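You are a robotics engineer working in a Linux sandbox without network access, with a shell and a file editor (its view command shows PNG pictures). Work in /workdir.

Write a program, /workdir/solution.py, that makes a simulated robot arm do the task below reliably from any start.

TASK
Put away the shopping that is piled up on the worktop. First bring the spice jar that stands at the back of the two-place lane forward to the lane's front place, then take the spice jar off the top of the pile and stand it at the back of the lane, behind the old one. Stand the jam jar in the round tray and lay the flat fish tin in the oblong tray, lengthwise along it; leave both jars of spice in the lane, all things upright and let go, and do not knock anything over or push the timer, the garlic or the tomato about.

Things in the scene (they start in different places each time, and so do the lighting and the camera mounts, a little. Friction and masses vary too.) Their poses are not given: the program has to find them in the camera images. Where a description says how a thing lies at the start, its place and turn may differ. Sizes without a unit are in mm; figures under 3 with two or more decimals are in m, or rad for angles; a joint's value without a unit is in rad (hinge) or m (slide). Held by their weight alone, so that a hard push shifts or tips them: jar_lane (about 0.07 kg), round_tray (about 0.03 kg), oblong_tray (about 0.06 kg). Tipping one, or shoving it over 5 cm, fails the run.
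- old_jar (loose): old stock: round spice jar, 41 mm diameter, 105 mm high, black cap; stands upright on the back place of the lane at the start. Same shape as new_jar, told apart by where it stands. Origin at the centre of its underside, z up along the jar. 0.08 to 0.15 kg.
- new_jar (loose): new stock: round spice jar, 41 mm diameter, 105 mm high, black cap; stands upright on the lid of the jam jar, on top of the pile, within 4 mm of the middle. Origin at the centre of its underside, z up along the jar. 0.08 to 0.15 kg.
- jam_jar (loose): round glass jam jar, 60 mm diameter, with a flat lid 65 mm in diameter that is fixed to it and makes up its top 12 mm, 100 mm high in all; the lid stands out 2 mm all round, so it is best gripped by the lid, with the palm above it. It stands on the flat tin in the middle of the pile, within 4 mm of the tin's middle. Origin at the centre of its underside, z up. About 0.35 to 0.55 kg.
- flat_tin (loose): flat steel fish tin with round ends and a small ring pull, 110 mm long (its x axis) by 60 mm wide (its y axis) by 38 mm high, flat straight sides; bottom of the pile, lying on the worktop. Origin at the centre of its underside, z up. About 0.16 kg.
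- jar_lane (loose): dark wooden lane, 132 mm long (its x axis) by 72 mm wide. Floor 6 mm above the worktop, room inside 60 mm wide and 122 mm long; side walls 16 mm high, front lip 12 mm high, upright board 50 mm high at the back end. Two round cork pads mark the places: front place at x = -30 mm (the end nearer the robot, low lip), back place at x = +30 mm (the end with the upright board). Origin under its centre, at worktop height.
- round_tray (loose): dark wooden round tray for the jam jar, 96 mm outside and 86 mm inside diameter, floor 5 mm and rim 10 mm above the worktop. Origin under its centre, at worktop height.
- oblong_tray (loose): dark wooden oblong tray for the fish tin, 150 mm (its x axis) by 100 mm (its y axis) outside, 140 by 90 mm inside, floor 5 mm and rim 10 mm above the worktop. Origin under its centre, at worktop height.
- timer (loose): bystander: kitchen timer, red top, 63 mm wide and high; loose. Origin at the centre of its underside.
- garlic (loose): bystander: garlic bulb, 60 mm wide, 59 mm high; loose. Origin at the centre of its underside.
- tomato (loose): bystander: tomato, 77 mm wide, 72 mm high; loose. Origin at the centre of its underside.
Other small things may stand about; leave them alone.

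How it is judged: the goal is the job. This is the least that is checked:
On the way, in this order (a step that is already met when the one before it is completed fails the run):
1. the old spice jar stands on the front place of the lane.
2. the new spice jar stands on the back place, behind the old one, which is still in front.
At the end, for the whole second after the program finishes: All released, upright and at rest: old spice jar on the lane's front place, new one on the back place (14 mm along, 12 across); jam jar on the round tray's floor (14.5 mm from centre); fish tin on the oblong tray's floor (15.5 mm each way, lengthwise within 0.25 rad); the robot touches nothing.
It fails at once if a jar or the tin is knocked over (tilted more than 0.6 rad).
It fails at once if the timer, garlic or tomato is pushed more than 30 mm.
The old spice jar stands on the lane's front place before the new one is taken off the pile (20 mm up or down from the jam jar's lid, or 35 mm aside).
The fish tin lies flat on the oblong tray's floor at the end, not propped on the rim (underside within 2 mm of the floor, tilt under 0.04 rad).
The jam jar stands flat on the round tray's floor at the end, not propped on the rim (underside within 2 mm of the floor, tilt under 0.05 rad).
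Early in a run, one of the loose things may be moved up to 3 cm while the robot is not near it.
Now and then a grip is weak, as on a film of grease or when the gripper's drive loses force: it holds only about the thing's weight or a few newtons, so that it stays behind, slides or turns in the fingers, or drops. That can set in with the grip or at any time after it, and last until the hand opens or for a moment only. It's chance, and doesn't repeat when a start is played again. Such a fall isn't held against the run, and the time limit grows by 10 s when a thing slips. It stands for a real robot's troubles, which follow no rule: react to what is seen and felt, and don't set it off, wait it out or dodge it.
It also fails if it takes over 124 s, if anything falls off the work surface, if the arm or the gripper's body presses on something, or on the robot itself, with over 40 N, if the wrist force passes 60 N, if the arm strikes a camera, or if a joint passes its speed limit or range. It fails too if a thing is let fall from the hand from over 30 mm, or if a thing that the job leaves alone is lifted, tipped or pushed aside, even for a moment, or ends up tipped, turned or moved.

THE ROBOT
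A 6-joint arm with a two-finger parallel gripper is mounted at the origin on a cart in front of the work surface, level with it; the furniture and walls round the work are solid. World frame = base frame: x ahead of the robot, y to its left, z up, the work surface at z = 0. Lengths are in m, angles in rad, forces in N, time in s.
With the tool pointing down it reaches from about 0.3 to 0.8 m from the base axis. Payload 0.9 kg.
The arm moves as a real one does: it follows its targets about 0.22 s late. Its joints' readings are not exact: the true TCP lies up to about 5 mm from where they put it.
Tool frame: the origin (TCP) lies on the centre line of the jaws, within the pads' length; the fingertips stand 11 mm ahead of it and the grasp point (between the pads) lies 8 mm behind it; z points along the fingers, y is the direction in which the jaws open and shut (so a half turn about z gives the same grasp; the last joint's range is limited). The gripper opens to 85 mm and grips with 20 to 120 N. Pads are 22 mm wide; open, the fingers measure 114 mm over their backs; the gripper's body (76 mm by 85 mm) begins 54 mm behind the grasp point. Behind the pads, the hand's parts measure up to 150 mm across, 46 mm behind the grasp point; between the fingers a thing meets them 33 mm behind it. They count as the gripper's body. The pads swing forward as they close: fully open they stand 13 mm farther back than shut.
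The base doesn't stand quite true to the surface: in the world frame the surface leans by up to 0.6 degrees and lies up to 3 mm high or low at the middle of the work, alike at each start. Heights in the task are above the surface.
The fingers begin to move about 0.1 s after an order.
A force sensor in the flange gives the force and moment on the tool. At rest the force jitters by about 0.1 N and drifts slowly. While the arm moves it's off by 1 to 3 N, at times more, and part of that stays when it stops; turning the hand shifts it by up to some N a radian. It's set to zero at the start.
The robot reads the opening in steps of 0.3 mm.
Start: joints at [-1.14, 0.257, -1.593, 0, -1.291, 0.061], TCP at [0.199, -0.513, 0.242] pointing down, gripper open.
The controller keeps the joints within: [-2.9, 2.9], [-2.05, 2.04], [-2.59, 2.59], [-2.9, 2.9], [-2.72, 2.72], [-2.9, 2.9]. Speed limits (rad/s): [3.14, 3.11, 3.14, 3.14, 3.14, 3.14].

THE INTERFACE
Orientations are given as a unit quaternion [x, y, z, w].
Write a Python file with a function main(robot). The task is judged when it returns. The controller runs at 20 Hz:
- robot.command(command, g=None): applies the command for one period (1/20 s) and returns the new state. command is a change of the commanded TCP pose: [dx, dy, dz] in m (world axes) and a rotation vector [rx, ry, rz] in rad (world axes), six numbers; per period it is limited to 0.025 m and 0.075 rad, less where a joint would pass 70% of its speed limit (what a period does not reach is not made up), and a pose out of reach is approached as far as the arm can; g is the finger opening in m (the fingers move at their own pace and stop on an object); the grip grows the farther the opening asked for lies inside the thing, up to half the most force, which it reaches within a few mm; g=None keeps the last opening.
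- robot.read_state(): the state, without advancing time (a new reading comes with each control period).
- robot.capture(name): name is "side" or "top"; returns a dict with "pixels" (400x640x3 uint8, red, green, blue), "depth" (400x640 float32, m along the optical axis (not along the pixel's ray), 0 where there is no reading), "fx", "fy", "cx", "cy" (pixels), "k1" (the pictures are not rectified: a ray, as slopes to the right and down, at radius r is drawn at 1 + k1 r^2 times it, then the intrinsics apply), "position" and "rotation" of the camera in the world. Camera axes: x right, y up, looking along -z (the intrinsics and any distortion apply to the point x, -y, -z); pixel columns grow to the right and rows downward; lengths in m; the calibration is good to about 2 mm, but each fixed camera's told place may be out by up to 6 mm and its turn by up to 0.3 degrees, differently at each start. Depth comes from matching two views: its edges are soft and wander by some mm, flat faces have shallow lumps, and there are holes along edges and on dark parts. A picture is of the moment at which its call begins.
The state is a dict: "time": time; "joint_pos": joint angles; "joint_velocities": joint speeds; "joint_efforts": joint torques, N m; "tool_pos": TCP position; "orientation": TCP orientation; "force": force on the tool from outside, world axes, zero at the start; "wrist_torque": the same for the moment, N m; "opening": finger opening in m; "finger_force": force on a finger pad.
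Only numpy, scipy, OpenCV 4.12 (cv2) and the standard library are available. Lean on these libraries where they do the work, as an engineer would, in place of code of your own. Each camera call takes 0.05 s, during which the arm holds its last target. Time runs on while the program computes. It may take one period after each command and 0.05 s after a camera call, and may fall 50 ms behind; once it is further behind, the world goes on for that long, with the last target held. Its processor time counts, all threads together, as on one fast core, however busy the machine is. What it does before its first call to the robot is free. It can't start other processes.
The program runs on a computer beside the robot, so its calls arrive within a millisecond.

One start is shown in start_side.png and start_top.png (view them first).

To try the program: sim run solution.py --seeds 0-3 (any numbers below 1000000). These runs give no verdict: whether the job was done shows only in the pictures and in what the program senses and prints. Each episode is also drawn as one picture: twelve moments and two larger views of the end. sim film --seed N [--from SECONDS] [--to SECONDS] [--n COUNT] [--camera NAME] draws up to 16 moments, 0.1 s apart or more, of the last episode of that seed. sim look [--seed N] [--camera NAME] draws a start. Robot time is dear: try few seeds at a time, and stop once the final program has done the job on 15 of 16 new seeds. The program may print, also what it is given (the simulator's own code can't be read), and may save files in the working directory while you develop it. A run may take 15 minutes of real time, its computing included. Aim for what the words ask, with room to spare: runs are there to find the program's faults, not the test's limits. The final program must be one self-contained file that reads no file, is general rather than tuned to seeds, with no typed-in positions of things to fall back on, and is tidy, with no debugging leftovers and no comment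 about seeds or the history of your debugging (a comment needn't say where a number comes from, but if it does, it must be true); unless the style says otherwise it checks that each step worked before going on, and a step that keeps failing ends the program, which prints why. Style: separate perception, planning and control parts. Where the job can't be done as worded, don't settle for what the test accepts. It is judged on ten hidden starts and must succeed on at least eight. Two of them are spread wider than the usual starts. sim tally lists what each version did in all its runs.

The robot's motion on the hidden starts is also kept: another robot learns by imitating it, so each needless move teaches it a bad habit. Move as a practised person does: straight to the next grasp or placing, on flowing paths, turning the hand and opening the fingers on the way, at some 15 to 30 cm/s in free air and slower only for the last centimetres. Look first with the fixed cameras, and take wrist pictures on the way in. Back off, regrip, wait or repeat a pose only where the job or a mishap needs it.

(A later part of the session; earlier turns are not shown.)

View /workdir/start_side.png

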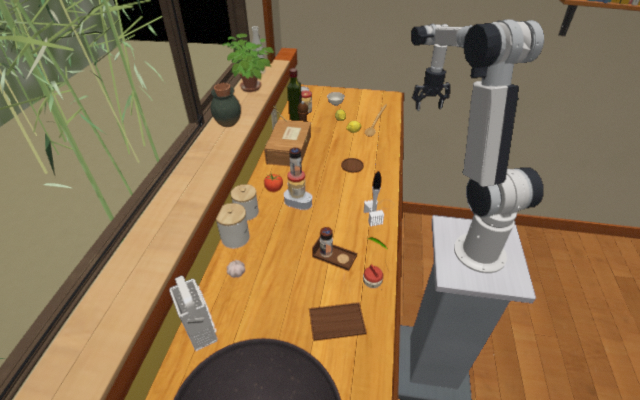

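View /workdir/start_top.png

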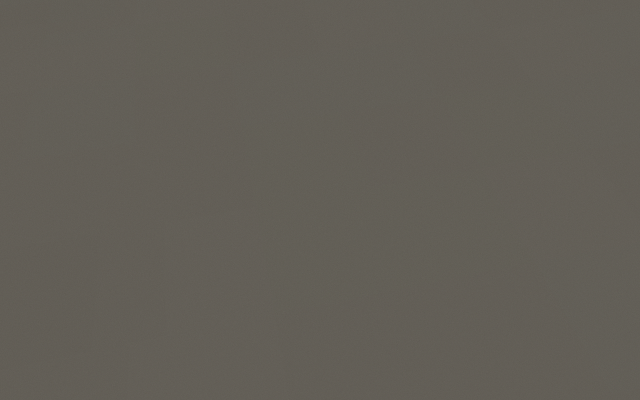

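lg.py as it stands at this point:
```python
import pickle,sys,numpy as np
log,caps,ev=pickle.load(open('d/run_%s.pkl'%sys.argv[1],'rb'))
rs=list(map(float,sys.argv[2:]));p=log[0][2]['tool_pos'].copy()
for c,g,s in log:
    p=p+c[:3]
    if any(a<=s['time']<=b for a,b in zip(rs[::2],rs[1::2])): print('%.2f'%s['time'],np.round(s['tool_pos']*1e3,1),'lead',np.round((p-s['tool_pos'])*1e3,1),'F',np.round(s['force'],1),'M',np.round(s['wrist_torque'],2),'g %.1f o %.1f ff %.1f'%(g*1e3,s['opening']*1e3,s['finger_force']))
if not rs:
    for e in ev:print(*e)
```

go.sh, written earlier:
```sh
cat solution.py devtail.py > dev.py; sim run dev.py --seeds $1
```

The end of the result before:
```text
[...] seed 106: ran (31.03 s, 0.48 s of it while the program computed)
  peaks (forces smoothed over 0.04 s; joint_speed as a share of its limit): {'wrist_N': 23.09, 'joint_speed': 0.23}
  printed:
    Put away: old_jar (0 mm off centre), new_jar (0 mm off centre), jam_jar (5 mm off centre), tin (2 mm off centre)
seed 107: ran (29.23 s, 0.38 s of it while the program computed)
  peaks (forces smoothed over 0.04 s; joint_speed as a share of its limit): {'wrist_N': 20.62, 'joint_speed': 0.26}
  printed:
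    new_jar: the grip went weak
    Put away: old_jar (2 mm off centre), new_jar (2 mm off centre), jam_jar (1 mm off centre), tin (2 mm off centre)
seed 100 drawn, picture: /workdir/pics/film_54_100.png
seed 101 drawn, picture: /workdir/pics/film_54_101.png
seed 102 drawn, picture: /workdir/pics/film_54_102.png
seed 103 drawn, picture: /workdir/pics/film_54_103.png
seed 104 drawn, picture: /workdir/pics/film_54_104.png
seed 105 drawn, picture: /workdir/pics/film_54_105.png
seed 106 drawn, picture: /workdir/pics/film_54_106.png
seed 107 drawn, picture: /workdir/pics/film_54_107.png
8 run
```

```bash
cd /workdir; cat > mont.py <<'E'
import cv2,sys,numpy as np
ims=[cv2.resize(cv2.imread(f)[775:1105,760:1030],None,fx=1.8,fy=1.8,interpolation=cv2.INTER_CUBIC) for f in sys.argv[1:]]
while len(ims)%4: ims.append(ims[0]*0)
cv2.imwrite('pics/a.png',np.vstack([np.hstack(ims[i:i+4]) for i in range(0,len(ims),4)]))
E
python3 mont.py pics/film_54_10?.png; bash go.sh 101
```

View /workdir/pics/a.png

View /workdir/pics/film_54_101.png

```text
seed 101: ran (32.85 s, 0.25 s of it while the program computed)
  peaks (forces smoothed over 0.04 s; joint_speed as a share of its limit): {'wrist_N': 39.57, 'joint_speed': 0.22}
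  printed:
    3.65 grip True 39.1 63 F [-1.9 -4.3 17.9] err [0.5, -0.7, 1.3]
    5.45 release at [517.4, -338.9, 94.5] Fz [-0.2  0.1  0.3 16.2 17.5]
    10.05 grip True 39.1 66 F [-3.9 -4.2 21.5] err [0.5, -0.3, 1.2]
    14.85 release at [577.9, -334.2, 93.7] Fz [-0.3 -0.1 -0.6  4.5 15.3]
    15.85 MOVED round_tray None [-23.1, -16.4, 0.0] 0.83
    19.35 grip True 62.7 66 F [-4.5 -3.2 21.3] err [0.7, 0.0, 1.6]
    22.85 release at [665.4, -17.4, 87.9] Fz [-2.8 -2.9 -2.6 11.5 10.9]
    26.60 grip True 59.1 70 F [-2.  -4.  17.8] err [0.6, 0.4, 1.8]
    30.25 release at [431.5, 38.6, 24.6] Fz [-0.9 -1.  -1.4 37.4 39.7]
    Put away: old_jar (1 mm off centre), new_jar (3 mm off centre), jam_jar (4 mm off centre), tin (2 mm off centre)
    31.45 END old_jar [-0.5, -0.8] s0.56 | new_jar [-1.1, 3.3] s0.66 | jam_jar [-1.5, 3.8] s0.81 | tin [-1.0, 1.6] s0.84 yaw -0.01
    scale -0.0002 z0 -1.0 bias 0.7
    d/run_0.4004.pkl
seed 101 drawn, picture: /workdir/pics/film_55_101.png
1 run
```

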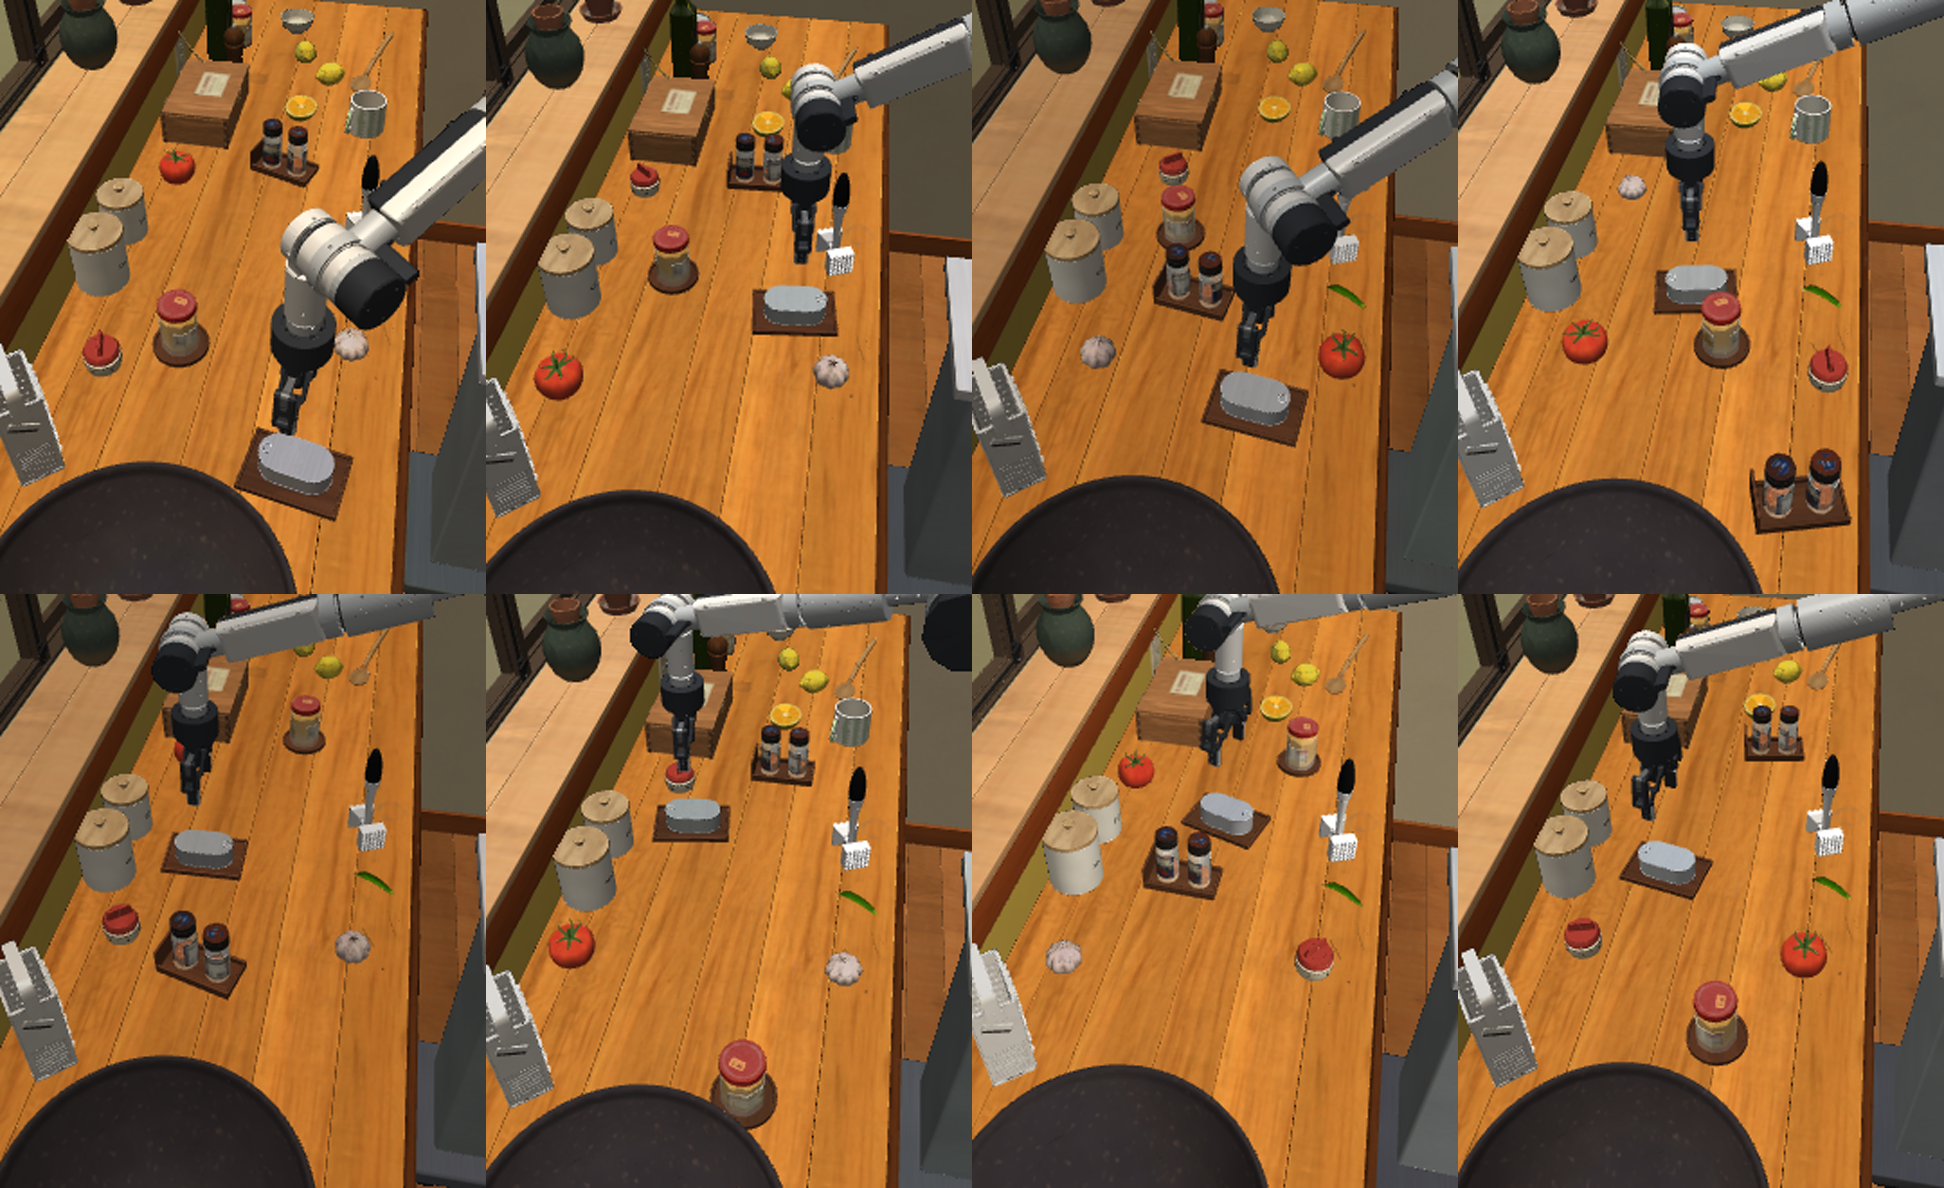

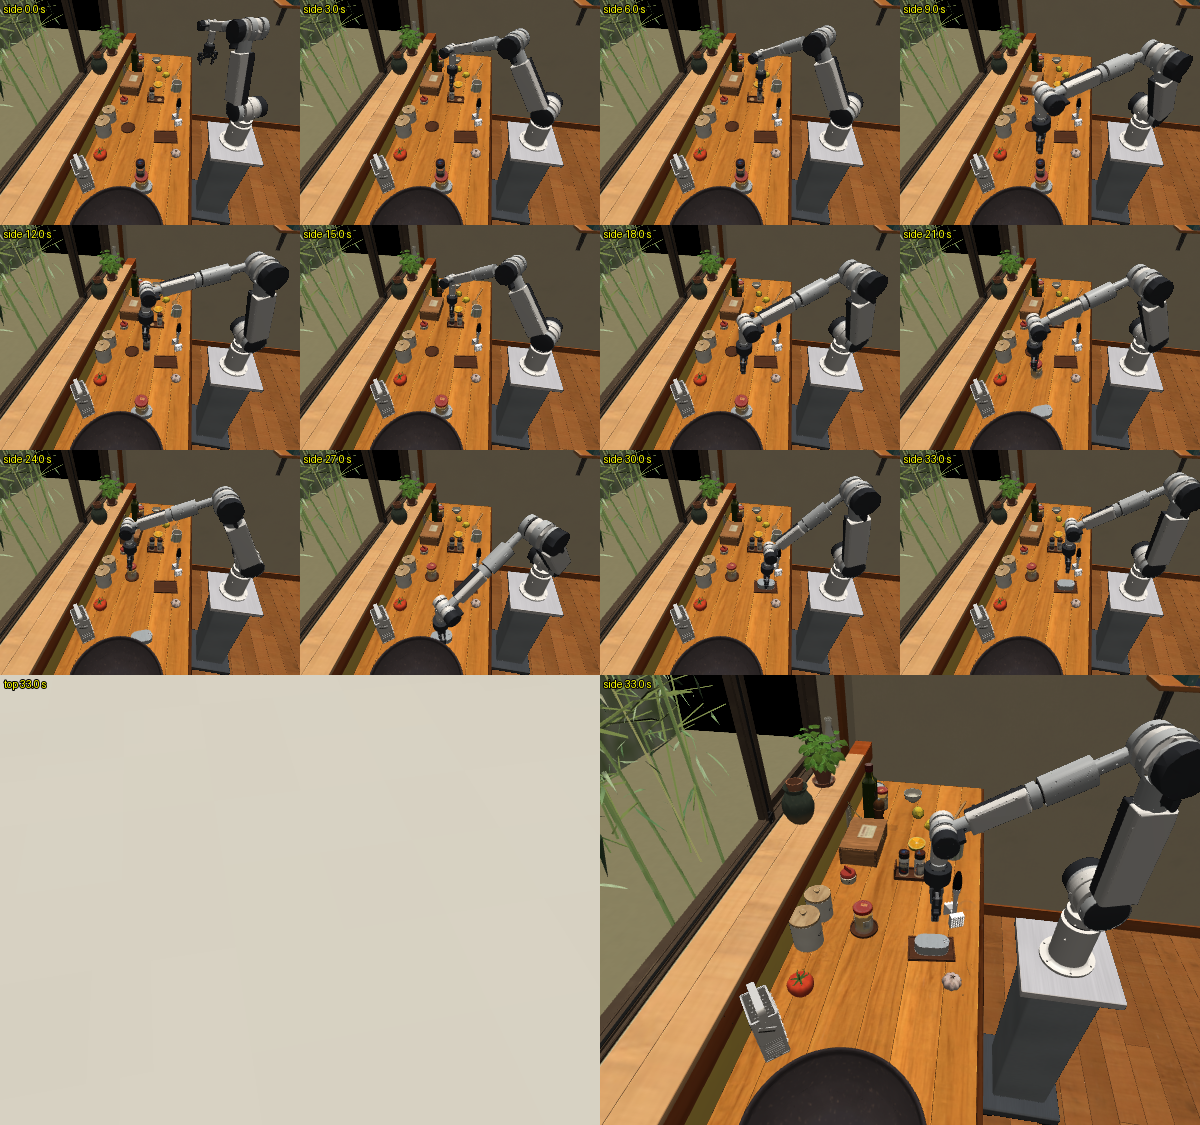

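```bash
cd /workdir; python3 lg.py 0.4004 29.7 30.55 26.4 26.9| cut -c1-135; cat > t13.py <<'E'
import pickle,glob,numpy as np
for f in glob.glob('d/run_0.????.pkl'):
    try: log=pickle.load(open(f,'rb'))[0]
    except: continue
    for i in range(12,len(log)-3):
        if log[i][1]-log[i-1][1]>.02 and log[i][2]['finger_force']>40:
            F=[s['force'][2] for c,g,s in log[i-4:i+2]];j=i-4+int(np.argmax(np.array(F)>3));p=log[i][2]['tool_pos']
            print('%.2f z%3.0f v%.0f F%.0f'%(np.hypot(*p[:2]),p[2]*1e3,(log[j-3][2]['tool_pos'][2]-log[j-1][2]['tool_pos'][2])*1e4,max(F)))
E
python3 t13.py | sort | column -c 160
```

```text
26.40 [516.2 419.5  18.6] lead [-0.1 -0.3 -2.3] F [-1.9 -3.6 -0.2] M [ 0.07 -0.05 -0.17] g 46.0 o 74.0 ff 0.0
26.45 [516.2 419.5  18.1] lead [-0.1 -0.3 -1.8] F [-1.7 -4.  -0. ] M [ 0.08 -0.03 -0.18] g 46.0 o 74.0 ff 0.0
26.50 [516.2 419.6  17.7] lead [-0.1 -0.3 -1.4] F [-1.5 -3.7  0. ] M [ 0.06 -0.02 -0.17] g 46.0 o 68.2 ff 0.0
26.55 [516.2 419.6  17.5] lead [-0.1 -0.3 -1.2] F [-0.4 -4.   1.4] M [ 0.01 -0.1  -0.18] g 46.0 o 61.0 ff 0.0
26.60 [516.6 419.9  17.8] lead [-0.5 -0.6 -1.5] F [-2.  -4.  17.8] M [ 0.16 -0.11 -0.2 ] g 46.0 o 59.1 ff 70.3
26.65 [516.6 419.9  17.8] lead [-0.5 -0.7 -1.3] F [-2.2 -4.2 19.7] M [-0.14  0.09 -0.19] g 46.0 o 59.1 ff 70.7
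26.70 [516.6 419.9  17.8] lead [-0.5 -0.7 -0.6] F [-1.9 -4.3 19.3] M [-0.14  0.09 -0.19] g 46.0 o 59.1 ff 70.7
26.75 [516.6 419.9  17.8] lead [-0.5 -0.7  0.9] F [-1.8 -4.1 19.2] M [-0.13  0.09 -0.18] g 46.0 o 59.1 ff 70.7
26.80 [516.6 419.9  17.8] lead [-0.5 -0.7  3.4] F [-1.9 -4.3 19.5] M [-0.13  0.07 -0.21] g 46.0 o 59.1 ff 70.7
26.85 [516.6 419.9  17.8] lead [-0.5 -0.7  7.2] F [-1.8 -4.6 19.3] M [-0.14  0.09 -0.2 ] g 46.0 o 59.1 ff 70.7
26.90 [516.6 419.9  17.8] lead [-0.5 -0.7 12.5] F [-0.2 -2.9  8.4] M [ 0.06 -0.26 -0.17] g 46.0 o 59.1 ff 69.6
29.70 [432.   44.9  37.3] lead [-0.3 -1.  -9.9] F [-2.2 -3.2 -1.3] M [ 0.04 -0.07 -0.13] g 46.0 o 59.1 ff 68.2
29.75 [432.   44.7  34.7] lead [-0.2 -0.8 -8.4] F [-2.3 -3.6 -1.5] M [ 0.06 -0.03 -0.19] g 46.0 o 59.1 ff 68.2
29.80 [431.9  44.5  32.4] lead [-0.2 -0.6 -7.3] F [-2.2 -3.6 -2. ] M [ 0.05 -0.05 -0.19] g 46.0 o 59.1 ff 68.2
29.85 [431.9  44.4  30.5] lead [-0.2 -0.5 -6.4] F [-1.2 -3.5 -1.8] M [ 0.06 -0.05 -0.18] g 46.0 o 59.1 ff 68.2
29.90 [431.9  44.3  28.9] lead [-0.2 -0.4 -5.7] F [-1.9 -2.9 -0.6] M [ 0.05 -0.07 -0.16] g 46.0 o 59.1 ff 68.2
29.95 [431.9  44.2  27.4] lead [-0.2 -0.3 -5.2] F [-1.9 -3.1 -1.9] M [ 0.06 -0.03 -0.16] g 46.0 o 59.1 ff 68.2
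30.00 [431.9  44.1  26.2] lead [-0.2 -0.2 -4.8] F [-1.7 -3.  -1.7] M [ 0.05 -0.03 -0.17] g 46.0 o 59.1 ff 68.2
30.05 [431.9  44.1  25. ] lead [-0.2 -0.1 -4.6] F [-1.6 -3.2 -0.9] M [ 0.05 -0.06 -0.16] g 46.0 o 59.1 ff 68.2
30.10 [431.9  44.   24. ] lead [-0.1 -0.1 -4.4] F [-2.1 -3.4 -1. ] M [ 0.06 -0.04 -0.2 ] g 46.0 o 59.1 ff 68.2
30.15 [431.9  44.   23. ] lead [-0.1 -0.1 -4.3] F [-1.8 -3.3 -1.4] M [ 0.06 -0.05 -0.17] g 46.0 o 59.1 ff 68.2
30.20 [432.   44.   22.5] lead [-0.3 -0.1 -4.7] F [-8.2 -2.7 37.4] M [-0.04  0.96 -0.19] g 46.0 o 59.1 ff 72.7
30.25 [432.   44.   22.5] lead [ 0.1 -0.2  0.3] F [-8.8 -1.9 39.7] M [ 0.12  1.02 -0.2 ] g 46.0 o 59.1 ff 73.1
30.30 [432.   44.   22.5] lead [ 0.1 -0.2  0.3] F [-8.5 -1.6 39.6] M [ 0.11  1.03 -0.2 ] g 85.0 o 59.1 ff 73.1
30.35 [432.   44.   22.5] lead [ 0.1 -0.2  0.3] F [-9.1 -2.  39.3] M [ 0.1   1.06 -0.2 ] g 85.0 o 59.1 ff 73.1
30.40 [432.1  44.   22. ] lead [-0.  -0.2  0.8] F [-0.7 -3.1  0.5] M [ 0.07 -0.12 -0.17] g 85.0 o 64.9 ff 0.0
30.45 [432.1  43.9  22. ] lead [ 0.  -0.1  1.2] F [-2.4 -3.3 -0.5] M [ 0.06 -0.02 -0.17] g 85.0 o 71.7 ff 0.0
30.50 [432.1  43.8  22. ] lead [ 0.  -0.1  2.5] F [-2.8 -2.9 -0.1] M [ 0.04 -0.02 -0.16] g 85.0 o 78.5 ff 0.0
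30.55 [432.1  43.8  22. ] lead [ 0.  -0.   5.2] F [-2.5 -3.  -0.3] M [ 0.05 -0.03 -0.16] g 85.0 o 84.3 ff 0.0
bash: column: command not found
```

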